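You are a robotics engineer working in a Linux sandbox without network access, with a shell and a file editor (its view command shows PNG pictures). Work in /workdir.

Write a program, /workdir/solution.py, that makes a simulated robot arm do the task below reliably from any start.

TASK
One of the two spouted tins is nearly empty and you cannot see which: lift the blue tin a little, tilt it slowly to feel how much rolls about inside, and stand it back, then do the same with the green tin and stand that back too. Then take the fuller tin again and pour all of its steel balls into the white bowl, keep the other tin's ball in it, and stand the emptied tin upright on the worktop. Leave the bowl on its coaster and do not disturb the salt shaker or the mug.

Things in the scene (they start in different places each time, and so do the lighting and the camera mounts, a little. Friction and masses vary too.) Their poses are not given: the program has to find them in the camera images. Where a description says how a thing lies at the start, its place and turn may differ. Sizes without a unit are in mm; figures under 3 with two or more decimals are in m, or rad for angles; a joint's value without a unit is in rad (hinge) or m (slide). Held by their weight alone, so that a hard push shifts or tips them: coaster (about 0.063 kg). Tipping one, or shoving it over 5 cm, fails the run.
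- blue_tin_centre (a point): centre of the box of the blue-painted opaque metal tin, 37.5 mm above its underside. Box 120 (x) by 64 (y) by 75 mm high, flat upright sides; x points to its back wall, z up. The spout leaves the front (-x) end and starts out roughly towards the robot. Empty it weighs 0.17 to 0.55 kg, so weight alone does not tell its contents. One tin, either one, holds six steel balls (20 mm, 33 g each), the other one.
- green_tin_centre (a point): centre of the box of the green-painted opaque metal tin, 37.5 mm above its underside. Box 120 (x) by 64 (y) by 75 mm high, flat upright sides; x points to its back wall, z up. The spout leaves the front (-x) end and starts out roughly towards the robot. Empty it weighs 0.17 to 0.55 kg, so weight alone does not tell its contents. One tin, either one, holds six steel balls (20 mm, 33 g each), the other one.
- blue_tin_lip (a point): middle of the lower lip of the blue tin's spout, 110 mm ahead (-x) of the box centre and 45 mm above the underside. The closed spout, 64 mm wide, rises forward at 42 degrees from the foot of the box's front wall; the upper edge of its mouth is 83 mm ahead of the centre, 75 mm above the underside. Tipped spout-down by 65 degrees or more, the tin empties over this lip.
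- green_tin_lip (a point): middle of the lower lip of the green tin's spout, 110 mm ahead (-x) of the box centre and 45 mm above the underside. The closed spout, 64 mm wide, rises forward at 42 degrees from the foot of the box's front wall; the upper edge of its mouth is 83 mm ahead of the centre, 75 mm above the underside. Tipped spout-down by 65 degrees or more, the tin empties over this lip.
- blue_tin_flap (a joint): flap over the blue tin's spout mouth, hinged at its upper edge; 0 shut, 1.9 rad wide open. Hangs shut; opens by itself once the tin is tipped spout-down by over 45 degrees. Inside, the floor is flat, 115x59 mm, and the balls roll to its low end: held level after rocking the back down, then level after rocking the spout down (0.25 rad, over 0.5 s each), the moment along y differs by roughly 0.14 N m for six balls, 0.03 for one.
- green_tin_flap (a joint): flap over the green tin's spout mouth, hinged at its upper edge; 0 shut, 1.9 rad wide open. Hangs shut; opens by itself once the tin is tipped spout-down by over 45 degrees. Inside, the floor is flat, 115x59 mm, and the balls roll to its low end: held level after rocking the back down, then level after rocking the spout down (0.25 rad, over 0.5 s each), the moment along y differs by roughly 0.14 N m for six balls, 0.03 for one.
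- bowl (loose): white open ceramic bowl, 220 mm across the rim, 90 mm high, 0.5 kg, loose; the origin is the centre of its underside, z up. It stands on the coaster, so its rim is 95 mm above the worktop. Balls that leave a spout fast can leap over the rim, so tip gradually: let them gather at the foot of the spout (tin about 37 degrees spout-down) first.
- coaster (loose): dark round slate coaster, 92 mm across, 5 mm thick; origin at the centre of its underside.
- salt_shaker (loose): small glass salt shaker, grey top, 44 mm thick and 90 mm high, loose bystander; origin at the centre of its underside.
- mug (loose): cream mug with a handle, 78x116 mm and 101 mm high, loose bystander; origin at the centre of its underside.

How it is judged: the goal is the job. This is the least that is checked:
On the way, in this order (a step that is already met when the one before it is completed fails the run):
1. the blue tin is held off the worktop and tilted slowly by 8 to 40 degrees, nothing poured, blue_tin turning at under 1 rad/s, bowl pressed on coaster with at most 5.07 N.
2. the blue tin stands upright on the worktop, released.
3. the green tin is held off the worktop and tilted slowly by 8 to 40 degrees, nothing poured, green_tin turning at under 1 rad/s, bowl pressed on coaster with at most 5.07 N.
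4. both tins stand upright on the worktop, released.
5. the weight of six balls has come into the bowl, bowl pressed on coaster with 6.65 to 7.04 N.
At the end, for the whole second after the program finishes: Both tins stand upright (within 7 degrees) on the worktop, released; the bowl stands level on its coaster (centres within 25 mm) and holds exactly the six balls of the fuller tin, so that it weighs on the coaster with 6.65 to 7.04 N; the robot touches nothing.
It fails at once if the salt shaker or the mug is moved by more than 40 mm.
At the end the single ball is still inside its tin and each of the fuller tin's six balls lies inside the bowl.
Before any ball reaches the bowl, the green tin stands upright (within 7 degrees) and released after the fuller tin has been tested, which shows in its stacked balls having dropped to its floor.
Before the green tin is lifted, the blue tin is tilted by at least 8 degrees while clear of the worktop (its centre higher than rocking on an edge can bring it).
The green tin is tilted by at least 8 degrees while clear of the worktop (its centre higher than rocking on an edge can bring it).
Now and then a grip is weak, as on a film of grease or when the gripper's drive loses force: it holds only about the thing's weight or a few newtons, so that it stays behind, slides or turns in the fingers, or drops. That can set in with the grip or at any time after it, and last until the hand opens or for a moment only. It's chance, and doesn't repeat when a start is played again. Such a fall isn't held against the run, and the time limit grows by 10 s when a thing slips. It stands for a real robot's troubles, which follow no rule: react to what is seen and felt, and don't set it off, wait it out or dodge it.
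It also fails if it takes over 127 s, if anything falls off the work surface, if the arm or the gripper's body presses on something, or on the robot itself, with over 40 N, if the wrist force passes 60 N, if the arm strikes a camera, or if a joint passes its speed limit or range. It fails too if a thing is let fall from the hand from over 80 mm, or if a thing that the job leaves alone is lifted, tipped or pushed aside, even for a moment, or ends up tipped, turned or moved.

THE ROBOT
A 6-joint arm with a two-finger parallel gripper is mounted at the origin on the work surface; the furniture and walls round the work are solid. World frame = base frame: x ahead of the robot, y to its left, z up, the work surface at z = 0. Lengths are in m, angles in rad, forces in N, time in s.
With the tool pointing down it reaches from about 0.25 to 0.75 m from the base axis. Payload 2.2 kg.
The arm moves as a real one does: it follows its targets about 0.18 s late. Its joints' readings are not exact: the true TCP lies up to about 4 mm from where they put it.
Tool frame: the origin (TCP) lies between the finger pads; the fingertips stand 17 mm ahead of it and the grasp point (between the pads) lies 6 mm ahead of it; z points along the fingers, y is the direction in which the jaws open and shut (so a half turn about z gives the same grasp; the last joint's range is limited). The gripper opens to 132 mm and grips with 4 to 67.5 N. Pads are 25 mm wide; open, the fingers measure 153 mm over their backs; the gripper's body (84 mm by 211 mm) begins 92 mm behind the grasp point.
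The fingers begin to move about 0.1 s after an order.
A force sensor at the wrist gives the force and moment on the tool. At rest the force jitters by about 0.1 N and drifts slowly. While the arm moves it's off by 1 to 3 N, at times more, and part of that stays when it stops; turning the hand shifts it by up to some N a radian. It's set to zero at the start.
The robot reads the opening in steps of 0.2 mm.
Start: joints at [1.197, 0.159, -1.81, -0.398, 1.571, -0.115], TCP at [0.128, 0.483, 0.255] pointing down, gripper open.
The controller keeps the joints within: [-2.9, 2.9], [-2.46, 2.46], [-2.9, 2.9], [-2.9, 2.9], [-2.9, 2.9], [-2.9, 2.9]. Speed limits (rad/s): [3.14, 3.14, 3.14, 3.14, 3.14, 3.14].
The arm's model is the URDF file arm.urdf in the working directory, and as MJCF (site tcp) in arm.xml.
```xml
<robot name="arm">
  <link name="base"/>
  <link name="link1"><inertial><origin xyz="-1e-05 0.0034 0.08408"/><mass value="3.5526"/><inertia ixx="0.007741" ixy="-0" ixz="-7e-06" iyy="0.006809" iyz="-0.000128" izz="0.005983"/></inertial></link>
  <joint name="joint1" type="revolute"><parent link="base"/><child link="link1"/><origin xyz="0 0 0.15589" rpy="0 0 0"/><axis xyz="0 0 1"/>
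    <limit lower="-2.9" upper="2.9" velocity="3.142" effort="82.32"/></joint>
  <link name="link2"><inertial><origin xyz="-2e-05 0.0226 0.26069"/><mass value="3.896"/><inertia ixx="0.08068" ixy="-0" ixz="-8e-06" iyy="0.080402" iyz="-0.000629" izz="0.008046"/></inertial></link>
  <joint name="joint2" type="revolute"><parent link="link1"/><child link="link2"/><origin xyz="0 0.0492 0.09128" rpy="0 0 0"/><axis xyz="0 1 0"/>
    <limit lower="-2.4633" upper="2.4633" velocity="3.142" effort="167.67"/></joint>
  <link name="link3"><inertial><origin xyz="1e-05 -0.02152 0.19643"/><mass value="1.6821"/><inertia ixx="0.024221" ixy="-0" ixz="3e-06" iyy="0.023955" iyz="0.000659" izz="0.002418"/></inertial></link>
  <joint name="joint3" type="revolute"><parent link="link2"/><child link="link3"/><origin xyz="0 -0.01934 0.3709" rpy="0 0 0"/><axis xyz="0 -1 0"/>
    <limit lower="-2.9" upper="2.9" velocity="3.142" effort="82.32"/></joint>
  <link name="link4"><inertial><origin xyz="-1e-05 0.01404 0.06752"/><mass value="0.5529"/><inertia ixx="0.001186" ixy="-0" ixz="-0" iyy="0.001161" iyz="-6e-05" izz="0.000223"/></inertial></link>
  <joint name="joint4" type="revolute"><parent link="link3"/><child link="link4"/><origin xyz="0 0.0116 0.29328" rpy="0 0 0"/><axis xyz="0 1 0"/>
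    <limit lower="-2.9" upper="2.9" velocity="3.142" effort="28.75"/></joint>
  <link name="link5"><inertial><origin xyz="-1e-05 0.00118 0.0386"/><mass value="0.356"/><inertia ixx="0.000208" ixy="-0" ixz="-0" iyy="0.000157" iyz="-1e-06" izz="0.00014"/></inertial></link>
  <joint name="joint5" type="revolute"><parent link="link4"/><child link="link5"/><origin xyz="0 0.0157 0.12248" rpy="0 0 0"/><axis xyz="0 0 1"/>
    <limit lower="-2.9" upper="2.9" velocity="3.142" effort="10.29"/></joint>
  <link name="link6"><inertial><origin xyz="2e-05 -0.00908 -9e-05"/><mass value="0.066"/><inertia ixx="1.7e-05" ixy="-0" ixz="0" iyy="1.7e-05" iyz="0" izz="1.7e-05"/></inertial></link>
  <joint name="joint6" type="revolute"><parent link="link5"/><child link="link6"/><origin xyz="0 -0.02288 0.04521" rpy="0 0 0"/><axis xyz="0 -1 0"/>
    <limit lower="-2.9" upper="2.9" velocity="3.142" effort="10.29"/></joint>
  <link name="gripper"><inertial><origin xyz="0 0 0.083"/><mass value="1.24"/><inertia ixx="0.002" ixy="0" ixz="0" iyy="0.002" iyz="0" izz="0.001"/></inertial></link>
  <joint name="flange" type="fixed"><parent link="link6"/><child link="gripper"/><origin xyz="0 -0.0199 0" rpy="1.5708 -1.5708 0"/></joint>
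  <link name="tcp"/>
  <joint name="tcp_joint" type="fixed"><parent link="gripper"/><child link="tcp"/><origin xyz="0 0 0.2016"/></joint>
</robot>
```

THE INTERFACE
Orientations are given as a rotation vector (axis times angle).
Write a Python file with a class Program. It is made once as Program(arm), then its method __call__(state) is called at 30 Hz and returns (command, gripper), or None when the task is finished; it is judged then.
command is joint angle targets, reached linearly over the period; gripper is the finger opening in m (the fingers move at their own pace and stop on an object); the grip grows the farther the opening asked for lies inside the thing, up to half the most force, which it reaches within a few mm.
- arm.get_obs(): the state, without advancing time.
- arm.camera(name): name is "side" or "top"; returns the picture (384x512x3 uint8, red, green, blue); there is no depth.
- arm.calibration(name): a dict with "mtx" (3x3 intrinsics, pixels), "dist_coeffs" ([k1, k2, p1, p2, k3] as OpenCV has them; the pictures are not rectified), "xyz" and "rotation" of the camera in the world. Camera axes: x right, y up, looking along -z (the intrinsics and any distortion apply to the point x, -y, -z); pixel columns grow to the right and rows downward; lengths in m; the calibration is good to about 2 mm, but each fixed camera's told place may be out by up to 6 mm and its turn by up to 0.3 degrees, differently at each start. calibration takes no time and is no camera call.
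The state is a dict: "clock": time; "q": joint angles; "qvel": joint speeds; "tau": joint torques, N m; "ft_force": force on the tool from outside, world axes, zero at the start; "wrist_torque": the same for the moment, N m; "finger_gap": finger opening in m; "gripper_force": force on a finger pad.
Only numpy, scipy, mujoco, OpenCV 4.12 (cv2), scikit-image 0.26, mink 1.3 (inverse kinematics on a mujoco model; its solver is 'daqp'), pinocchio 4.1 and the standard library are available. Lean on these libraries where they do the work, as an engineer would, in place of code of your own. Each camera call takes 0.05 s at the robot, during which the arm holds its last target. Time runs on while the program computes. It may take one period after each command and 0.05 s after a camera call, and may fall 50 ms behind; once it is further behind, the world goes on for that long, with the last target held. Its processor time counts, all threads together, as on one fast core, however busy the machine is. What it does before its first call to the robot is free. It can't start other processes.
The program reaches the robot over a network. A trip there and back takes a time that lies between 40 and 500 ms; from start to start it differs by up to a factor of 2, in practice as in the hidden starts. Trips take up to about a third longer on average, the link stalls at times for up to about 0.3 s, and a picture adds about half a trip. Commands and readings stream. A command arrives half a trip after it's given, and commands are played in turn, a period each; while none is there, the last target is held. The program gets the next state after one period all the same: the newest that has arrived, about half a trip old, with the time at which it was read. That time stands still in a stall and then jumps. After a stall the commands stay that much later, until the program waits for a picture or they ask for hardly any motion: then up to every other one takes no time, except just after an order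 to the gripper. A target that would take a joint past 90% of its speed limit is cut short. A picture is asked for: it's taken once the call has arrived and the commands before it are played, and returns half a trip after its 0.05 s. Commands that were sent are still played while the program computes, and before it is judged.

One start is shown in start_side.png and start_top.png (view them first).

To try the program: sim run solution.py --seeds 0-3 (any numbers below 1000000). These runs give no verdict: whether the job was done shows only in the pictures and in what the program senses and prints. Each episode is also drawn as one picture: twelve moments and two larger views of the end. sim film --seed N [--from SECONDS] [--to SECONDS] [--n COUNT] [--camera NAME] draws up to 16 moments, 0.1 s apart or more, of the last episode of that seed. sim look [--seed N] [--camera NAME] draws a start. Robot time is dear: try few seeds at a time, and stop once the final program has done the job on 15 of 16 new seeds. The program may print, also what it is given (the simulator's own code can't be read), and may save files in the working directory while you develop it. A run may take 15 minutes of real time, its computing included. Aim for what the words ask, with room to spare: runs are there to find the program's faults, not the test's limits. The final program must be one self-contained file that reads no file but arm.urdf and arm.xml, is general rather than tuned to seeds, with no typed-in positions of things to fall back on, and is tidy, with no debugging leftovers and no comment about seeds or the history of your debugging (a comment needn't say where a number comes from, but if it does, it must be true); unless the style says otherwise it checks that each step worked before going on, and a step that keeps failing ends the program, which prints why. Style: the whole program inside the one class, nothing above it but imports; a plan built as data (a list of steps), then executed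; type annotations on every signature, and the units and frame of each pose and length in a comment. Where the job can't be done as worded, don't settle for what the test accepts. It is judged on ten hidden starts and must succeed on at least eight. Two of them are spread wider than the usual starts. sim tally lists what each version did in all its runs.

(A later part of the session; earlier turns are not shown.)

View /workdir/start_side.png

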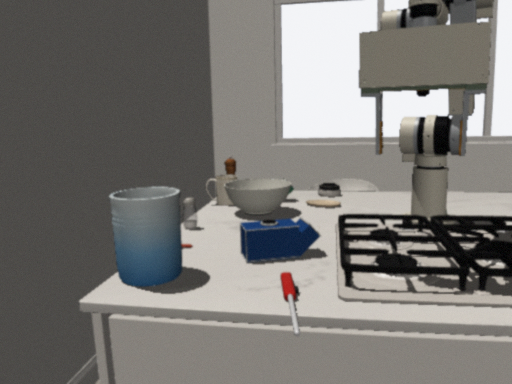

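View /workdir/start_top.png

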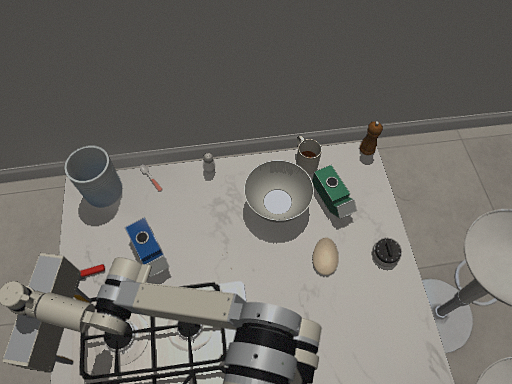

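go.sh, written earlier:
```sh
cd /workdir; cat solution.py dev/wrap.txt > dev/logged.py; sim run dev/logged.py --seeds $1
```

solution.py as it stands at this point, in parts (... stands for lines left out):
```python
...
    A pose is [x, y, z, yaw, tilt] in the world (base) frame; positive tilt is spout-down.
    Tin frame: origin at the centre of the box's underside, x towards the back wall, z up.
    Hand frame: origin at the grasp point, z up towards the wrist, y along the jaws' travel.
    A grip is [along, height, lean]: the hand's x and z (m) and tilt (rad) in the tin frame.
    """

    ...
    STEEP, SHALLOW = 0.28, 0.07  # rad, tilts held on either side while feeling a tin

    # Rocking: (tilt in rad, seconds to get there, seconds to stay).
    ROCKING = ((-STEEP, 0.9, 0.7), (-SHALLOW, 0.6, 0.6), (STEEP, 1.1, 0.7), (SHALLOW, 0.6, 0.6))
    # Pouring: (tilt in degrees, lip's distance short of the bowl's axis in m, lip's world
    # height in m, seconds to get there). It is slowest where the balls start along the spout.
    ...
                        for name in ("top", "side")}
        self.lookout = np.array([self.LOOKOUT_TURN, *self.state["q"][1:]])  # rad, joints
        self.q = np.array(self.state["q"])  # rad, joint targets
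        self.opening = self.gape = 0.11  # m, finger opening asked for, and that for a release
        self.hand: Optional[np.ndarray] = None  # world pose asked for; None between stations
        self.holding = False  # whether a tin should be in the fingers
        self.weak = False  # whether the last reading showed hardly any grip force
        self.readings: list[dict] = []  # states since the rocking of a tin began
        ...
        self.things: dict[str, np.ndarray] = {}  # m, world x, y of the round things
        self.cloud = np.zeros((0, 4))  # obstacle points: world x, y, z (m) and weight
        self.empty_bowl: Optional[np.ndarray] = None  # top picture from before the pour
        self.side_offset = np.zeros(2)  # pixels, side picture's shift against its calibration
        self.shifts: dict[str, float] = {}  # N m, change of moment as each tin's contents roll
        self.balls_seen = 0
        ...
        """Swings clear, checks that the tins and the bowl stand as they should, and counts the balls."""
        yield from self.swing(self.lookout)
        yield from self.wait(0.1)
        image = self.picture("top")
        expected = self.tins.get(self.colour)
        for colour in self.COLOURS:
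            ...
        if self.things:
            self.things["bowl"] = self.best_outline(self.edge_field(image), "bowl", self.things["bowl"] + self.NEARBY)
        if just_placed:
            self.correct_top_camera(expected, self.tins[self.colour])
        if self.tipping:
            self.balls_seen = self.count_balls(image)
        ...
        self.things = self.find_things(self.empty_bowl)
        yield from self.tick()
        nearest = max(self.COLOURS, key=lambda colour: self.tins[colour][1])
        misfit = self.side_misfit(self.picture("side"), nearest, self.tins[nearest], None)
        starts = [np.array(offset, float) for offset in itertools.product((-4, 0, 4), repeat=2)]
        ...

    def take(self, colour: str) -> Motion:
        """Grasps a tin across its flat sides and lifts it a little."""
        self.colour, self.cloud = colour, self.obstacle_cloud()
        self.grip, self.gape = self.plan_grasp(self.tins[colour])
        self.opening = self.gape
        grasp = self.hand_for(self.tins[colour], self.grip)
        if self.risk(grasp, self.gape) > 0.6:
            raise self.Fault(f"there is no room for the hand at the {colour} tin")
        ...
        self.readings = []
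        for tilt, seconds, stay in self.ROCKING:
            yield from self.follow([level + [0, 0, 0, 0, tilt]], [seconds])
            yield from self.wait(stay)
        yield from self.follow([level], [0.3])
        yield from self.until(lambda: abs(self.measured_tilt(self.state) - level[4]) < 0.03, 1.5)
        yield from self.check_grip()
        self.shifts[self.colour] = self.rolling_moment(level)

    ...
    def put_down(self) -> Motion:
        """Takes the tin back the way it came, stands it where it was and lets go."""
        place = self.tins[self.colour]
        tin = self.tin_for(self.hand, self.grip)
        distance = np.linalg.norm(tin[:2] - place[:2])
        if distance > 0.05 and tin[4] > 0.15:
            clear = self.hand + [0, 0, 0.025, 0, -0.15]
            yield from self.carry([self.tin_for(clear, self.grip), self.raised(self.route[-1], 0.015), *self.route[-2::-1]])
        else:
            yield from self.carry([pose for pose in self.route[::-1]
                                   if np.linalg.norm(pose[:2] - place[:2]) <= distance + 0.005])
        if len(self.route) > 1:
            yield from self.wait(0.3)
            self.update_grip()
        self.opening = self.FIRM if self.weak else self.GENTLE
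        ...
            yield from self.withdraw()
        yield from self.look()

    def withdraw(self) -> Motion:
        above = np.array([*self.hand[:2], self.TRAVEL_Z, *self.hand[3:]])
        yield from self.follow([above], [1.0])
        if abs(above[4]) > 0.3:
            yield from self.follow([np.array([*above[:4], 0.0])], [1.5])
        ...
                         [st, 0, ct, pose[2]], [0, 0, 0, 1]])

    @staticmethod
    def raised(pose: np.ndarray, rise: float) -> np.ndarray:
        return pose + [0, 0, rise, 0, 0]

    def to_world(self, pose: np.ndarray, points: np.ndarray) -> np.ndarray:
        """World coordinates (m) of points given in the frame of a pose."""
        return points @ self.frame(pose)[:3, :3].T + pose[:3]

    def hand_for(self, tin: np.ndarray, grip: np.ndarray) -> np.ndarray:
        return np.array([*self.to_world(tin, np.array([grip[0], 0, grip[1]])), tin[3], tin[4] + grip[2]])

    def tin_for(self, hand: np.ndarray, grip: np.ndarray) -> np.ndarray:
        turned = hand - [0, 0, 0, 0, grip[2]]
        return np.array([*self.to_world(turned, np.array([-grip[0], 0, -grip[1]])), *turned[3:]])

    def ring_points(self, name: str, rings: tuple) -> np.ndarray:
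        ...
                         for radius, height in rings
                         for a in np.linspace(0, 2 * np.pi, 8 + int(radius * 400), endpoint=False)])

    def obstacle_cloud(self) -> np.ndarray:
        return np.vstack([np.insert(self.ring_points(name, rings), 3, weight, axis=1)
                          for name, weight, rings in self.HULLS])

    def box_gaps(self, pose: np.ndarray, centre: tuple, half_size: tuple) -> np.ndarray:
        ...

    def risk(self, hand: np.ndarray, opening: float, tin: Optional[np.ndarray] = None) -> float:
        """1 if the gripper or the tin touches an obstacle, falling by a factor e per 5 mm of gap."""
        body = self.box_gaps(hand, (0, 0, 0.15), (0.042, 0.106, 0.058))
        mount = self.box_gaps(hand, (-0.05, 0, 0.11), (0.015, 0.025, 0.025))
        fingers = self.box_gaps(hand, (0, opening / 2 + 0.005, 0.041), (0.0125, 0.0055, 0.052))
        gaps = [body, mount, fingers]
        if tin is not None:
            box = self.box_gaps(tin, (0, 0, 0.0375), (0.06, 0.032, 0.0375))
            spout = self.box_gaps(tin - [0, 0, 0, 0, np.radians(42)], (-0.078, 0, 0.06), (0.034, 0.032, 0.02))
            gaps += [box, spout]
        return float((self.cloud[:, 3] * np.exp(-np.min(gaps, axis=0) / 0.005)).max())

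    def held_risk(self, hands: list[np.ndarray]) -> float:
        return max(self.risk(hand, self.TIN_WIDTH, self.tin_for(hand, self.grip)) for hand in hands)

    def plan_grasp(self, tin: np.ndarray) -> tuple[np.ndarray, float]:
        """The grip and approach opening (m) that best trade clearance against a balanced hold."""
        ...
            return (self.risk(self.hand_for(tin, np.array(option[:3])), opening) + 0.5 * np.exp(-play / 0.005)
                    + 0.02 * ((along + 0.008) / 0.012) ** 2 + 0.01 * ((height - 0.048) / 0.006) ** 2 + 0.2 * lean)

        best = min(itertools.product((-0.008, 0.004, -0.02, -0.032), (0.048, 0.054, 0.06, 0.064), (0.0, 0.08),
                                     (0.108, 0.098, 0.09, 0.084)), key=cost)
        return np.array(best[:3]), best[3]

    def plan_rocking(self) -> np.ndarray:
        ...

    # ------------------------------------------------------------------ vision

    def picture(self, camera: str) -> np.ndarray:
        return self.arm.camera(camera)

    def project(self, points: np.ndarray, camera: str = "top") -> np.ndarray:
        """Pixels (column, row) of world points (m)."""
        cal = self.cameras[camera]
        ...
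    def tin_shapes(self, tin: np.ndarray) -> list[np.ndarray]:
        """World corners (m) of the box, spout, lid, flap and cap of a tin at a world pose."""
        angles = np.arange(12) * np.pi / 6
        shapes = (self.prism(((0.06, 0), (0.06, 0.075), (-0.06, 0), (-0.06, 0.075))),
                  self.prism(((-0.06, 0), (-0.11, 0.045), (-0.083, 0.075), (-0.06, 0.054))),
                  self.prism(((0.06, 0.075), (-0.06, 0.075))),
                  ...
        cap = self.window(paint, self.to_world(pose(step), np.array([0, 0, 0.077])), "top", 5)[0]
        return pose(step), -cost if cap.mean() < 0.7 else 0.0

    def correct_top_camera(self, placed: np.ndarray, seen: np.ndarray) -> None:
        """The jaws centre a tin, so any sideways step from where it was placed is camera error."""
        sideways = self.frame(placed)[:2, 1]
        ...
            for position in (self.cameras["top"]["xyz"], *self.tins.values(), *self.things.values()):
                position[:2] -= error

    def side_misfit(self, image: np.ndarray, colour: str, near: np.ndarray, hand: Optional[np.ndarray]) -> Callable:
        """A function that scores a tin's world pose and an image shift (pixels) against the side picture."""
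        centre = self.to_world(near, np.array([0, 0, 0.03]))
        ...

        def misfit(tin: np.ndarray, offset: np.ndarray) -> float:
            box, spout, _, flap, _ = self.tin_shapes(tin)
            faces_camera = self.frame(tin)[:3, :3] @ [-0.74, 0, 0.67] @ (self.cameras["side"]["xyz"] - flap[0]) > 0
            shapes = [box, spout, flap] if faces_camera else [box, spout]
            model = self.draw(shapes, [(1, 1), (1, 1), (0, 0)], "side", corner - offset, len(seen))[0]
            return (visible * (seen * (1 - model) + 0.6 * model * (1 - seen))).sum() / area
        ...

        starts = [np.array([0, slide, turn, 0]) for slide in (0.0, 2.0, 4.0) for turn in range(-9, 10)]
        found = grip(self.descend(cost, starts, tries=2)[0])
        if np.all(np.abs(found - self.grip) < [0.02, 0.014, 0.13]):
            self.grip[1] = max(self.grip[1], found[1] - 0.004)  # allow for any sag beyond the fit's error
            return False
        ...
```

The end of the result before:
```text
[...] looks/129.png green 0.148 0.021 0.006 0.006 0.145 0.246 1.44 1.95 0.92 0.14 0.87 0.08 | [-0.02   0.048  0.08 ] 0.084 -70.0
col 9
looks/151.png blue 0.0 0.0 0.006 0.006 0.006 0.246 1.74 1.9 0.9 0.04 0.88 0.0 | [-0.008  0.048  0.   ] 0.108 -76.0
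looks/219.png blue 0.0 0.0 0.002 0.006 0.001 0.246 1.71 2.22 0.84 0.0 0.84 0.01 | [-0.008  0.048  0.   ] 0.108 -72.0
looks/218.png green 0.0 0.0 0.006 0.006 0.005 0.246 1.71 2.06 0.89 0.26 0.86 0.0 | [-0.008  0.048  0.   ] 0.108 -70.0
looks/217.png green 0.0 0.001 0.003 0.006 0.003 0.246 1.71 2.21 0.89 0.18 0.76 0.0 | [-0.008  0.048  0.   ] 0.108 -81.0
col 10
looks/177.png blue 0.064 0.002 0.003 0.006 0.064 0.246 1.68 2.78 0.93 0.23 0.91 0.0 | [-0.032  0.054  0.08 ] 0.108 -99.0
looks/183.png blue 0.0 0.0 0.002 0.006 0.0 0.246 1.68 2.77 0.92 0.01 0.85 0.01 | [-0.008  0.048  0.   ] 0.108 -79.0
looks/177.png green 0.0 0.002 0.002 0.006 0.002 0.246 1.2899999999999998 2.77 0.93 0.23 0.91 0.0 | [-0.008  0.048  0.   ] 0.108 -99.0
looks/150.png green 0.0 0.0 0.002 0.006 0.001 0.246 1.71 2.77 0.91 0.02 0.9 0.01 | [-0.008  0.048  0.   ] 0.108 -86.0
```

```bash
cd /workdir; cat > dev/ends.py <<'E'
import sys,glob,re,cv2,numpy as np,pickle
out=open('/workdir/dev/last.txt').read(); T=[]
for seed,tag in re.findall(r'seed (\d+): .*?tag (\d+)',out,re.S):
    d=pickle.load(open(f'/workdir/dev/log_{tag}.pkl','rb')); P=[x['im'][105:290,55:425,::-1] for x in d['pics'] if x['cam']=='top']
    df=np.uint8(np.clip(128+2*(P[-1].astype(int)-P[0]),0,255))
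    im=cv2.resize(np.hstack([P[-1],df]),None,fx=2,fy=2,interpolation=cv2.INTER_CUBIC); cv2.putText(im,seed,(5,25),0,.8,(0,255,255),2); T.append(im)
cv2.imwrite('/workdir/dev/a.png',np.vstack(T))
E
bash dev/go.sh 190,113,129,177 | tee dev/last.txt; python3 dev/ends.py
```

View /workdir/dev/a.png

```text
seed 190: ran (68.18 s, 1.34 s of it while the program computed)
  peaks (forces smoothed over 0.04 s; joint_speed as a share of its limit): {'wrist_N': 7.63, 'joint_speed': 0.53}
  printed:
    tag 15880
    1.4 take blue [ 0.523  0.167 -0.191] [-0.02   0.048  0.08 ] 0.084 risk 0.263
    14.2   inhand False [-0.006  1.026  0.001 -0.496] 0.11
    14.2 shift 0.158
    19.7 take green [ 0.61  -0.333  0.05 ] [-0.008  0.048  0.   ] 0.108 risk 0.001
    32.9   inhand False [-3.868  5.259  0.003 -1.   ] 0.12
    32.9 shift 0.040
    38.7 take blue [ 0.523  0.17  -0.185] [-0.008  0.048  0.   ] 0.084 risk 0.153
    44.7   inhand False [-0.466  1.41   0.    -0.184] 0.08
    47.8   inhand False [ 0.04   2.875  0.018 -2.548] 0.75
    60.3   inhand False [-0.735  0.247  0.003 -0.212] 0.19
    Done: poured the blue tin and saw 6 balls in the bowl.
    soft [21.903 21.915 21.975] camfix [-1.023 -1.113  0.   ] side [ 4.154 -1.193]
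seed 113: ran (68.46 s, 1.42 s of it while the program computed)
  peaks (forces smoothed over 0.04 s; joint_speed as a share of its limit): {'wrist_N': 5.81, 'joint_speed': 0.53}
  printed:
    tag 92140
    1.4 take blue [ 0.503  0.257 -0.029] [-0.008  0.048  0.   ] 0.108 risk 0.000
    13.5   inhand False [-0.361 -1.594 -0.006 -0.036] 0.07
    13.5 shift 0.054
    18.4 take green [ 0.482 -0.283 -0.315] [0.004 0.048 0.   ] 0.084 risk 0.145
    31.9   inhand False [-0.222  4.434 -0.016 -0.644] 0.11
    31.9 shift 0.154
    38.1 take green [ 0.483 -0.283 -0.324] [0.004 0.048 0.   ] 0.084 risk 0.184
    44.7   inhand False [ 1.352  4.835 -0.01  -1.307] 0.18
    47.6   inhand False [ 0.014  1.683  0.006 -3.009] 0.31
    60.1   inhand False [-0.159  0.073 -0.002 -1.002] 0.14
    Done: poured the green tin and saw 6 balls in the bowl.
    soft [21.856 21.915 22.177] camfix [-0.44  -4.083  0.   ] side [-0.701 -1.382]
seed 129: ran (70.08 s, 1.37 s of it while the program computed)
  peaks (forces smoothed over 0.04 s; joint_speed as a share of its limit): {'wrist_N': 5.73, 'joint_speed': 0.53}
  printed:
    tag 77491
    1.6 take blue [ 0.635 -0.318  0.257] [-0.032  0.054  0.08 ] 0.108 risk 0.030
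    14.7   inhand False [0.042 3.924 0.004 0.082] 0.08
    14.7 shift 0.038
    20.6 take green [ 0.585  0.233 -0.042] [-0.02   0.048  0.08 ] 0.084 risk 0.131
    33.9   inhand False [-1.199  1.266  0.011 -1.09 ] 0.12
    33.9 shift 0.202
    39.5 take green [ 0.587  0.233 -0.023] [-0.008  0.048  0.   ] 0.084 risk 0.079
    45.8   inhand False [-1.188  3.06  -0.009 -0.343] 0.12
    49.0   inhand False [ 0.085  3.074  0.033 -0.65 ] 0.33
    61.8   inhand False [-0.123  0.098 -0.004  0.062] 0.14
    Done: poured the green tin and saw 6 balls in the bowl.
    soft [21.243 21.916 26.23 ] camfix [-0.31  -3.415  0.   ] side [1.714 0.247]
seed 177: ran (67.15 s, 1.36 s of it while the program computed)
  peaks (forces smoothed over 0.04 s; joint_speed as a share of its limit): {'wrist_N': 8.14, 'joint_speed': 0.53}
  printed:
    tag 61812
    1.4 take blue [ 0.63  -0.333  0.449] [-0.032  0.054  0.08 ] 0.108 risk 0.045
    14.0   inhand False [-0.05   3.412  0.024 -1.725] 0.11
    14.0 shift 0.171
    19.5 take green [0.525 0.388 0.418] [-0.008  0.048  0.   ] 0.108 risk 0.000
    31.6   inhand False [ 0.333 -1.491 -0.016  0.03 ] 0.12
    31.6 shift 0.028
    36.3 take blue [ 0.634 -0.338  0.456] [-0.008  0.064  0.08 ] 0.108 risk 0.089
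    42.8   inhand False [-0.084  5.282  0.013 -1.067] 0.09
    46.2   inhand False [-1.653  2.293  0.044 -2.384] 0.19
    58.9   inhand False [ 0.146  0.852 -0.002  0.045] 0.09
    Done: poured the blue tin and saw 6 balls in the bowl.
    soft [21.512 21.523 21.913] camfix [-0.85   1.286  0.   ] side [ 3.157 -3.067]
seed 113 drawn, picture: /workdir/pics/film_29_113.png
seed 129 drawn, picture: /workdir/pics/film_29_129.png
seed 177 drawn, picture: /workdir/pics/film_29_177.png
seed 190 drawn, picture: /workdir/pics/film_29_190.png
4 run
```

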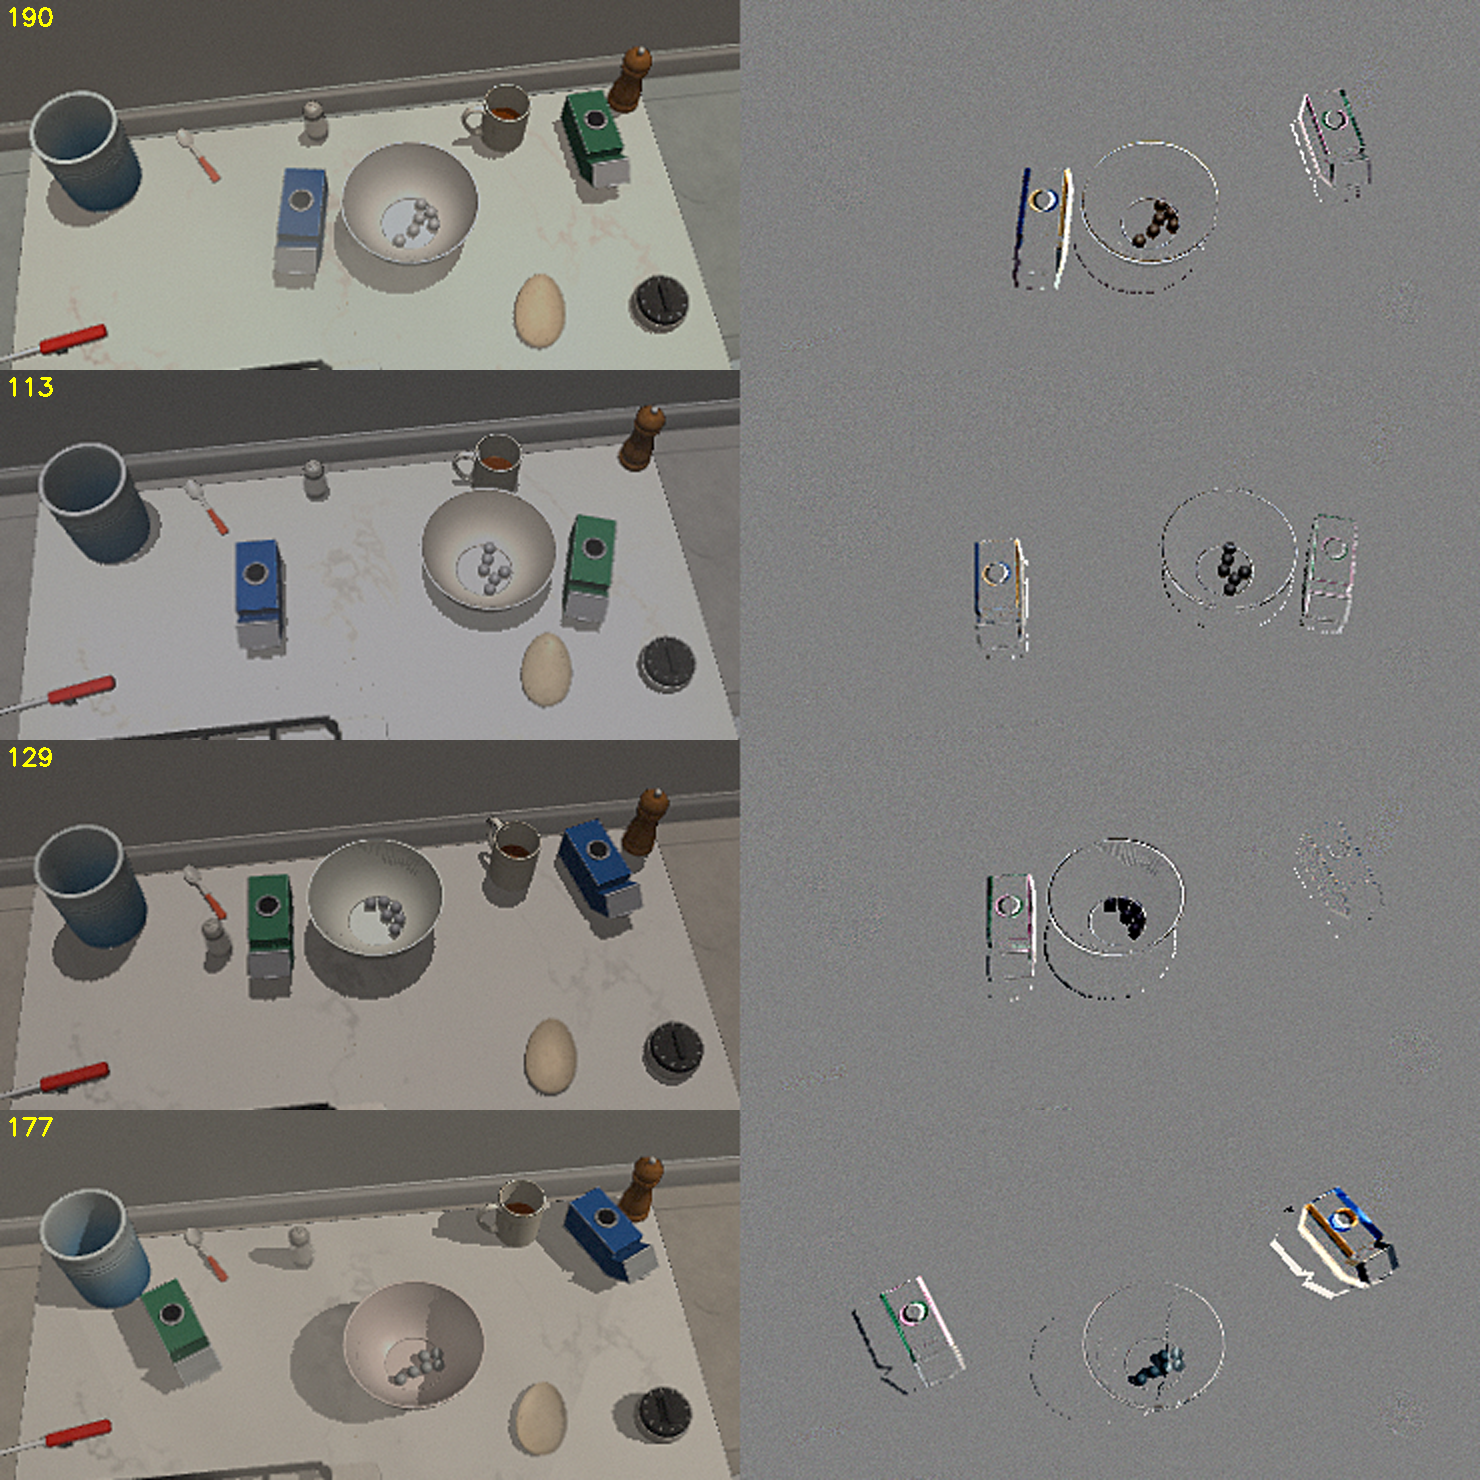

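```bash
cd /workdir; python3 - <<'E'
s=open('solution.py').read()
def rep(a,b):
    global s
    assert s.count(a)==1,(s.count(a),a); s=s.replace(a,b)
def between(a,b,new):
    global s
    i=s.index(a); j=s.index(b,i); s=s[:i]+new+s[j:]
between("    def correct_top_camera","    def side_misfit",'''    def learn_camera_place(self, placed: np.ndarray, seen: np.ndarray) -> None:
        """The jaws centre a tin, so a sideways step between these world poses is camera error."""
        sideways = self.frame(placed)[:2, 1]
        step = (seen - placed)[:2]  # m, world x, y
        if np.linalg.norm(step) < 0.018 and abs(seen[3] - placed[3]) < 0.06:
            self.camera_places[self.colour] = self.cameras["top"]["xyz"][:2] - sideways * (sideways @ step)
            self.move_top_camera(self.camera_places[self.colour])

    def move_top_camera(self, place: np.ndarray) -> None:
        """Takes the top camera to be at a world x, y (m), and moves all it has seen along with it."""
        move = place - self.cameras["top"]["xyz"][:2]
        for position in (self.cameras["top"]["xyz"], *self.tins.values(), *self.things.values()):
            position[:2] += move

''')
rep("self.correct_top_camera(","self.learn_camera_place(")
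rep('''        self.colour, self.cloud = colour, self.obstacle_cloud()
''','''        if colour in self.camera_places:
            self.move_top_camera(self.camera_places[colour])
        self.colour, self.cloud = colour, self.obstacle_cloud()
''')
rep('''        self.side_offset = np.zeros(2)''','''        self.camera_places: dict[str, np.ndarray] = {}  # m, top camera's world x, y as each tin shows it
        self.side_offset = np.zeros(2)''')
rep('''            yield from self.wait(stay)
''','''            yield from self.wait(stay)
            if tilt == self.STEEP:
                yield from self.check_grip()
''')
rep("(STEEP, 1.1, 0.7)","(STEEP, 1.1, 0.4)")
rep('''            self.opening = self.gape
            yield from self.wait(0.4)
''','''            if self.opening < self.gape:
                self.opening = self.gape
                yield from self.wait(0.4)
''')
rep('''        tin = self.tin_for(self.hand, self.grip)
        distance = np.linalg.norm(tin[:2] - place[:2])
        if distance > 0.05 and tin[4] > 0.15:
            clear = self.hand + [0, 0, 0.025, 0, -0.15]
            yield from self.carry([self.tin_for(clear, self.grip), self.raised(self.route[-1], 0.015), *self.route[-2::-1]])
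        else:
            yield from self.carry([pose for pose in self.route[::-1]
                                   if np.linalg.norm(pose[:2] - place[:2]) <= distance + 0.005])
        if len(self.route) > 1:
''','''        carried = len(self.route) > 1
        if carried and self.hand[4] > 0.2:
            out_of_bowl = self.tin_for(self.hand + [0, 0, 0.025, 0, -0.15], self.grip)
            way_back = [out_of_bowl, self.raised(self.route[-1], 0.015), *self.route[-2::-1]]
        else:
            distance = np.linalg.norm((self.tin_for(self.hand, self.grip) - place)[:2])
            way_back = [pose for pose in self.route[::-1] if np.linalg.norm((pose - place)[:2]) < distance + 0.005]
        yield from self.carry(way_back)
        if carried:
''')
rep('''    def picture(self, camera: str) -> np.ndarray:
        return self.arm.camera(camera)

''','')
s=s.replace("self.picture(","self.arm.camera(")
# units and frames
rep("    A grip is [along,","    Offsets added to a pose are in the world frame too.\n    A grip is [along,")
rep('''    def raised(pose: np.ndarray, rise: float) -> np.ndarray:
''','''    def raised(pose: np.ndarray, rise: float) -> np.ndarray:
        """A world pose moved up by `rise` (m)."""
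''')
rep('''    def hand_for(self, tin: np.ndarray, grip: np.ndarray) -> np.ndarray:
''','''    def hand_for(self, tin: np.ndarray, grip: np.ndarray) -> np.ndarray:
        """World pose of the hand that holds a tin at a world pose."""
''')
rep('''    def tin_for(self, hand: np.ndarray, grip: np.ndarray) -> np.ndarray:
''','''    def tin_for(self, hand: np.ndarray, grip: np.ndarray) -> np.ndarray:
        """World pose of the tin held by the hand at a world pose."""
''')
rep('''    def obstacle_cloud(self) -> np.ndarray:
''','''    def obstacle_cloud(self) -> np.ndarray:
        """Points on all the round things: world x, y, z (m) and weight."""
''')
rep('''    def held_risk(self, hands: list[np.ndarray]) -> float:
''','''    def held_risk(self, hands: list[np.ndarray]) -> float:
        """The greatest risk over world poses of the hand with the tin in it."""
''')
rep('''    def withdraw(self) -> Motion:
''','''    def withdraw(self) -> Motion:
        """Raises the empty hand to travelling height and, if it is tipped far, levels it."""
''')
rep('''        body = self.box_gaps(''','''        # Boxes as centre and half size (m), in the hand frame.
        body = self.box_gaps(''')
rep('''            box = self.box_gaps(''','''            # The same in the tin frame, which for the spout is turned to lie along its floor.
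            box = self.box_gaps(''')
rep('''        best = min(itertools.product((-0.008, 0.004, -0.02, -0.032), (0.048, 0.054, 0.06, 0.064), (0.0, 0.08),
                                     (0.108, 0.098, 0.09, 0.084)), key=cost)
''','''        alongs, heights = (-0.008, 0.004, -0.02, -0.032), (0.048, 0.054, 0.06, 0.064)  # m, tin frame
        leans, openings = (0.0, 0.08), (0.108, 0.098, 0.09, 0.084)  # rad; m
        best = min(itertools.product(alongs, heights, leans, openings), key=cost)
''')
rep("        shapes = (self.prism(((0.06, 0)","        # Profiles are x, z (m) in the tin frame.\n        shapes = (self.prism(((0.06, 0)")
rep('''        if np.all(np.abs(found - self.grip) < [0.02, 0.014, 0.13]):''','''        if np.all(np.abs(found - self.grip) < [0.02, 0.014, 0.13]):  # m, m, rad''')
rep('''            faces_camera = self.frame(tin)[:3, :3] @ [-0.74, 0, 0.67] @ (self.cameras["side"]["xyz"] - flap[0]) > 0
''','''            flap_normal = self.frame(tin)[:3, :3] @ [-0.74, 0, 0.67]  # world
            faces_camera = flap_normal @ (self.cameras["side"]["xyz"] - flap[0]) > 0
''')
open('solution.py','w').write(s)
w=open('dev/wrap.txt').read()
w=w.replace("        super().__init__(arm)\n","""        super().__init__(arm)
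        import types; self.real=arm; self.arm=types.SimpleNamespace(camera=self.picture)
""").replace("im=super().picture(camera)","im=self.real.camera(camera)")
open('dev/wrap.txt','w').write(w)
E
awk 'length>120' solution.py; sed -n 85,330p solution.py
(cat solution.py; cat <<'E'

PLAN={'35450':[('liftblue',0,0.0645,1.2),('rockgreen',1.2,0.0645,0.6),('back',5.2,0.0645,0.6)],
 '76269':[('down',0.1,0.0645,0.6),('liftgreen',0.5,0.0645,0.034),('carry',0.3,0.0645,0.034)]}
E
cat dev/wrap.txt dev/inj.txt) > dev/injected.py; sim run dev/injected.py --seeds 2,4 | tee dev/last.txt; python3 dev/ends.py
```

View /workdir/dev/a.png

```text
        ("mug", 0.002, ((0.06, 0.092), (0.077, 0.065))),
        ("shaker", 1.0, ((0.014, 0.09), (0.02, 0.07), (0.022, 0.04))),
    )

    def __init__(self, arm: Any) -> None:
        cv2.setNumThreads(1)
        model = mujoco.MjModel.from_xml_path("arm.xml")
        self.config = mink.Configuration(model)
        self.task = mink.FrameTask("tcp", "site", position_cost=1.0, orientation_cost=0.3)
        self.limits = [mink.ConfigurationLimit(model, min_distance_from_limits=0.05)]

        self.arm = arm
        self.state = arm.get_obs()
        self.cameras = {name: {key: np.array(value, float) for key, value in arm.calibration(name).items()}
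                        for name in ("top", "side")}
        self.lookout = np.array([self.LOOKOUT_TURN, *self.state["q"][1:]])  # rad, joints
        self.q = np.array(self.state["q"])  # rad, joint targets
        self.opening = self.gape = 0.11  # m, finger opening asked for, and that for a release
        self.hand: Optional[np.ndarray] = None  # world pose asked for; None between stations
        self.holding = False  # whether a tin should be in the fingers
        self.weak = False  # whether the last reading showed hardly any grip force
        self.readings: list[dict] = []  # states since the rocking of a tin began
        self.slips = 0

        self.tins: dict[str, np.ndarray] = {}  # world poses of the standing tins
        self.things: dict[str, np.ndarray] = {}  # m, world x, y of the round things
        self.cloud = np.zeros((0, 4))  # obstacle points: world x, y, z (m) and weight
        self.empty_bowl: Optional[np.ndarray] = None  # top picture from before the pour
        self.camera_places: dict[str, np.ndarray] = {}  # m, top camera's world x, y as each tin shows it
        self.side_offset = np.zeros(2)  # pixels, side picture's shift against its calibration
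        self.shifts: dict[str, float] = {}  # N m, change of moment as each tin's contents roll
        self.balls_seen = 0

        self.colour = ""  # the tin in hand
        self.grip = np.zeros(3)
        self.route: list[np.ndarray] = []  # world poses of the tin in hand, outward from its place
        self.tipping: list[np.ndarray] = []  # world poses of the tin during the pour

        self.commands = self.execute(self.make_plan())

    def __call__(self, state: dict) -> Optional[Command]:
        self.state = state
        return next(self.commands, None)

    # ------------------------------------------------------------------ the plan

    def make_plan(self) -> list[Step]:
        feel = {colour: [partial(self.take, colour), self.rock, self.put_down, partial(self.look, True)]
                for colour in self.COLOURS}
        pour = [self.take_fuller, self.check_grip, self.carry_to_bowl, self.check_grip, self.tip,
                self.put_down, self.look]
        return [
            self.Step("survey the worktop", [self.look, self.survey], lambda: bool(self.things), 3),
            self.Step("feel the blue tin", feel["blue"], lambda: "blue" in self.shifts, 18),
            self.Step("feel the green tin", feel["green"], lambda: "green" in self.shifts, 18),
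            self.Step("tell the tins apart", feel["blue"] + feel["green"], self.told_apart, 36),
            self.Step("pour six balls into the bowl", pour, lambda: self.balls_seen >= self.BALLS, 32),
        ]

    def execute(self, plan: list[Step]) -> Motion:
        """Runs the steps in turn. After a fault it frees the hand, looks again and retries."""
        for step in plan:
            attempts, reason = 0, "its check failed"
            try:
                while not step.done():
                    if attempts == self.ATTEMPTS:
                        raise self.Fault(f"{attempts} attempts failed; in the last, {reason}")
                    time_left = self.TIME_LIMIT + self.SLIP_GRACE * self.slips - self.state["clock"]
                    if attempts and time_left < step.seconds:
                        raise self.Fault(f"{reason}, and there is no time to try again")
                    attempts, reason = attempts + 1, "its check failed"
                    try:
                        for action in step.actions:
                            yield from action()
                    except self.Fault as fault:
                        reason = str(fault)
                        print(f"Trying to {step.title}: {reason}.")
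                        self.slips += isinstance(fault, self.Slip)
                        yield from self.recover()
            except self.Fault as fault:
                print(f"Stopping: could not {step.title}: {fault}.")
                return
        print(f"Done: poured the {self.colour} tin and saw {self.balls_seen} balls in the bowl.")

    def told_apart(self) -> bool:
        return abs(self.shifts["blue"] - self.shifts["green"]) > 0.04  # N m

    # ------------------------------------------------------------------ actions

    def look(self, just_placed: bool = False) -> Motion:
        """Swings clear, checks that the tins and the bowl stand as they should, and counts the balls."""
        yield from self.swing(self.lookout)
        yield from self.wait(0.1)
        image = self.arm.camera("top")
        expected = self.tins.get(self.colour)
        for colour in self.COLOURS:
            self.tins[colour], overlap = self.find_tin(image, colour)
            if overlap < 0.6:
                raise self.Fault(f"the {colour} tin is not seen standing upright")
        if self.things:
            self.things["bowl"] = self.best_outline(self.edge_field(image), "bowl", self.things["bowl"] + self.NEARBY)
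        if just_placed:
            self.learn_camera_place(expected, self.tins[self.colour])
        if self.tipping:
            self.balls_seen = self.count_balls(image)
        else:
            self.empty_bowl = image

    def survey(self) -> Motion:
        """Finds the bowl and the bystanders, and lines the side camera up with the top one."""
        self.things = self.find_things(self.empty_bowl)
        yield from self.tick()
        nearest = max(self.COLOURS, key=lambda colour: self.tins[colour][1])
        misfit = self.side_misfit(self.arm.camera("side"), nearest, self.tins[nearest], None)
        starts = [np.array(offset, float) for offset in itertools.product((-4, 0, 4), repeat=2)]
        self.side_offset = self.descend(partial(misfit, self.tins[nearest]), starts)[0]

    def take(self, colour: str) -> Motion:
        """Grasps a tin across its flat sides and lifts it a little."""
        if colour in self.camera_places:
            self.move_top_camera(self.camera_places[colour])
        self.colour, self.cloud = colour, self.obstacle_cloud()
        self.grip, self.gape = self.plan_grasp(self.tins[colour])
        self.opening = self.gape
        grasp = self.hand_for(self.tins[colour], self.grip)
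        if self.risk(grasp, self.gape) > 0.6:
            raise self.Fault(f"there is no room for the hand at the {colour} tin")
        above = np.array([*grasp[:2], self.TRAVEL_Z, *grasp[3:]])
        seed = np.array([np.arctan2(grasp[1], grasp[0]), *self.lookout[1:]])
        joints = self.solve(above, seed, 25)
        if self.missed_by() > 0.002:
            raise self.Fault(f"the {colour} tin is out of reach")
        yield from self.swing(joints)
        self.hand = above
        for pose, seconds in ((self.raised(grasp, 0.055), 0.8), (grasp, 1.1)):
            if not (yield from self.follow([pose], [seconds], guarded=True)):
                raise self.Fault("the hand met something on its way down")
        yield from self.wait(0.1)
        for self.opening in np.linspace(self.gape, self.FIRM, 14):
            yield from self.tick()
        if not (yield from self.until(lambda: self.state["gripper_force"] > 25, 1.5)):
            raise self.Fault("the fingers got no firm grip")
        if abs(self.state["finger_gap"] - self.TIN_WIDTH) > 0.004:
            raise self.Fault("the fingers did not close on the tin's flat sides")
        self.holding = True
        self.route = [self.raised(self.tins[colour], 0.058)]
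        yield from self.carry(self.route, [0.9])

    def take_fuller(self) -> Motion:
        yield from self.take(max(self.shifts, key=self.shifts.get))

    def rock(self) -> Motion:
        """Tilts the tin slowly each way and notes how much moment its rolling contents carry."""
        level = self.plan_rocking()
        if np.any(level != self.hand):
            yield from self.follow([level], [0.6])
        self.readings = []
        for tilt, seconds, stay in self.ROCKING:
            yield from self.follow([level + [0, 0, 0, 0, tilt]], [seconds])
            yield from self.wait(stay)
            if tilt == self.STEEP:
                yield from self.check_grip()
        yield from self.follow([level], [0.3])
        yield from self.until(lambda: abs(self.measured_tilt(self.state) - level[4]) < 0.03, 1.5)
        yield from self.check_grip()
        self.shifts[self.colour] = self.rolling_moment(level)

    def check_grip(self) -> Motion:
        """Checks in the side picture that the tin still sits in the fingers as it was taken."""
        yield from self.wait(0.3)
        if self.update_grip():
            raise self.Slip("the tin slid or turned in the fingers")

    def carry_to_bowl(self) -> Motion:
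        self.route, self.tipping = self.plan_pour()
        yield from self.carry(self.route)

    def tip(self) -> Motion:
        """Tips the tin gradually about its lip, which sinks to just below the bowl's rim."""
        yield from self.carry(self.tipping, [row[3] for row in self.POURING[1:]])
        yield from self.wait(0.9)

    def put_down(self) -> Motion:
        """Takes the tin back the way it came, stands it where it was and lets go."""
        place = self.tins[self.colour]
        carried = len(self.route) > 1
        if carried and self.hand[4] > 0.2:
            out_of_bowl = self.tin_for(self.hand + [0, 0, 0.025, 0, -0.15], self.grip)
            way_back = [out_of_bowl, self.raised(self.route[-1], 0.015), *self.route[-2::-1]]
        else:
            distance = np.linalg.norm((self.tin_for(self.hand, self.grip) - place)[:2])
            way_back = [pose for pose in self.route[::-1] if np.linalg.norm((pose - place)[:2]) < distance + 0.005]
        yield from self.carry(way_back)
        if carried:
            yield from self.wait(0.3)
            self.update_grip()
        self.opening = self.FIRM if self.weak else self.GENTLE
        rest = self.hand_for(place, self.grip)
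        near = self.raised(rest, 0.012)
        yield from self.follow([near, rest], [0.5 + 8 * abs(self.hand[2] - near[2]), 0.6], guarded=True)
        yield from self.wait(0.3)
        self.holding = False
        self.opening = self.gape
        if not (yield from self.until(lambda: self.state["finger_gap"] > self.TIN_WIDTH + 0.006, 2.0)):
            raise self.Fault("the fingers did not open")
        yield from self.withdraw()

    def recover(self) -> Motion:
        """Stands the tin back if it is still in the fingers, else backs off; then looks again."""
        while self.holding:
            self.holding, self.opening = False, self.FIRM
            yield from self.follow([self.raised(self.hand, 0.02)], [0.4])
            if (yield from self.until(self.fingers_empty, 0.8)):
                break
            self.holding = True
            try:
                if abs(self.hand[4]) < 0.6:  # tipped further, the gripper hides the tin
                    self.update_grip()
                yield from self.put_down()
            except self.Slip as slip:
                print(f"Standing the {self.colour} tin back: {slip}.")
        if self.hand is not None:
            if self.opening < self.gape:
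                self.opening = self.gape
                yield from self.wait(0.4)
            yield from self.withdraw()
        yield from self.look()

    def withdraw(self) -> Motion:
        """Raises the empty hand to travelling height and, if it is tipped far, levels it."""
        above = np.array([*self.hand[:2], self.TRAVEL_Z, *self.hand[3:]])
        yield from self.follow([above], [1.0])
        if abs(above[4]) > 0.3:
            yield from self.follow([np.array([*above[:4], 0.0])], [1.5])
        self.hand = None

    # ------------------------------------------------------------------ motion

    def tick(self) -> Motion:
        """Sends one command and, while a tin should be held, watches the grip."""
        yield self.q, float(self.opening)
        self.readings.append(self.state)
        was_weak, self.weak = self.weak, self.state["gripper_force"] < 8
        if self.holding and self.fingers_empty():
            raise self.Slip("the tin left the fingers")
        if self.holding and self.weak and not was_weak:
seed 2: ran (91.02 s, 1.93 s of it while the program computed)
  peaks (forces smoothed over 0.04 s; joint_speed as a share of its limit): {'wrist_N': 7.43, 'joint_speed': 0.54}
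  printed:
    tag 35450
    1.5 take blue [ 0.637  0.176 -0.447] [-0.02   0.048  0.   ] 0.098 risk 0.028
    6.0 INJECT liftblue 0.0645 1.2
    Trying to feel the blue tin: the grip went weak.
    6.3 RECOVER [ 0.619  0.185  0.069 -0.447  0.   ] 0.064236 1.3562619499862194
    7.6   inhand True [-0.031 41.143 -0.005 -0.517] 0.12
    Standing the blue tin back: the tin left the fingers.
    11.3 take blue [ 0.639  0.181 -0.441] [-0.02   0.048  0.   ] 0.09 risk 0.032
    21.6   inhand False [-0.591  1.963  0.006 -0.589] 0.09
    24.1   inhand False [ 0.019  0.325  0.004 -0.886] 0.11
    24.1 shift 0.044
    29.1 take green [ 0.545 -0.391 -0.487] [-0.008  0.048  0.   ] 0.108 risk 0.000
    36.7 INJECT rockgreen 0.0645 0.6
    Trying to feel the green tin: the grip went weak.
    37.1 RECOVER [ 0.538 -0.388  0.106 -0.487 -0.28 ] 0.064236 0.0
    41.3 take green [ 0.526 -0.387 -0.621] [-0.008  0.048  0.   ] 0.108 risk 0.000
    52.4   inhand False [-0.053  7.729 -0.052  0.096] 0.20
    54.9   inhand False [-0.636  0.046 -0.02  -0.158] 0.26
    54.9 shift 0.162
    60.9 take green [ 0.529 -0.389 -0.616] [-0.008  0.048  0.   ] 0.108 risk 0.000
    67.5   inhand False [ 0.141 -0.054 -0.008 -0.017] 0.26
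    70.6   inhand False [-1.398  3.381  0.038 -1.75 ] 0.34
    83.3   inhand False [-3.414 -0.442  0.029  0.211] 0.22
    84.3 INJECT back 0.0645 0.6
    Trying to pour six balls into the bowl: the grip went weak.
    84.7 RECOVER [ 0.523 -0.385  0.095 -0.616  0.   ] 0.064236 0.0
    Done: poured the green tin and saw 6 balls in the bowl.
    soft [21.862 21.916 22.41 ] camfix [-1.308 -3.736  0.   ] side [-0.185  2.068]
seed 4: ran (99.54 s, 1.98 s of it while the program computed)
  peaks (forces smoothed over 0.04 s; joint_speed as a share of its limit): {'wrist_N': 11.38, 'joint_speed': 0.54}
  printed:
    tag 76269
    1.5 take blue [ 0.546  0.293 -0.258] [-0.008  0.048  0.   ] 0.108 risk 0.000
    11.7   inhand False [-0.344 -3.215  0.015 -0.018] 0.10
    14.3   inhand False [-0.185 -2.011 -0.     0.066] 0.10
    14.3 shift 0.049
    14.9 INJECT down 0.0645 0.6
    Trying to feel the blue tin: the grip went weak.
    15.3 RECOVER [ 0.538  0.295  0.081 -0.258  0.   ] 0.064024 0.22288005449809134
    18.7 take green [ 0.512 -0.312 -0.209] [-0.008  0.048  0.   ] 0.108 risk 0.000
    24.7 INJECT liftgreen 0.0645 0.034
    Trying to feel the green tin: the grip went weak.
    25.1 RECOVER [ 0.505 -0.31   0.106 -0.209 -0.001] 0.064236 0.11121658142656088
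    26.3   inhand True [-0.016 26.474  0.032 -0.7  ] 0.10
    32.5 take green [ 0.512 -0.311 -0.212] [-0.008  0.048  0.   ] 0.108 risk 0.000
    43.7   inhand False [ 0.075 -0.553 -0.021 -0.101] 0.06
    46.3   inhand False [-0.238  0.728  0.    -0.469] 0.09
    46.3 shift 0.168
    52.1 take green [ 0.512 -0.311 -0.208] [-0.008  0.048  0.   ] 0.108 risk 0.000
    58.8   inhand False [-0.153  0.932 -0.01  -0.275] 0.09
    59.6 INJECT carry 0.0645 0.034
    Trying to pour six balls into the bowl: the grip went weak.
    60.0 RECOVER [ 0.505 -0.303  0.175 -0.243  0.   ] 0.064024 1.4894301071763039
    61.2   inhand True [-0.258 26.323  0.    -0.296] 0.09
    62.3   inhand False [-0.077 -0.407 -0.014 -0.066] 0.07
    68.7 take green [ 0.512 -0.311 -0.202] [-0.008  0.048  0.   ] 0.108 risk 0.000
    75.4   inhand False [-0.226  0.953  0.001 -0.515] 0.07
    78.5   inhand False [-0.466  0.947  0.017  2.496] 0.43
    91.0   inhand False [-0.184 -0.395 -0.002 -0.196] 0.08
    Done: poured the green tin and saw 6 balls in the bowl.
    soft [18.919 18.93  21.916] camfix [-0.172 -0.8    0.   ] side [-3.548  1.216]
seed 2 drawn, picture: /workdir/pics/film_31_2.png
seed 4 drawn, picture: /workdir/pics/film_31_4.png
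2 run
```

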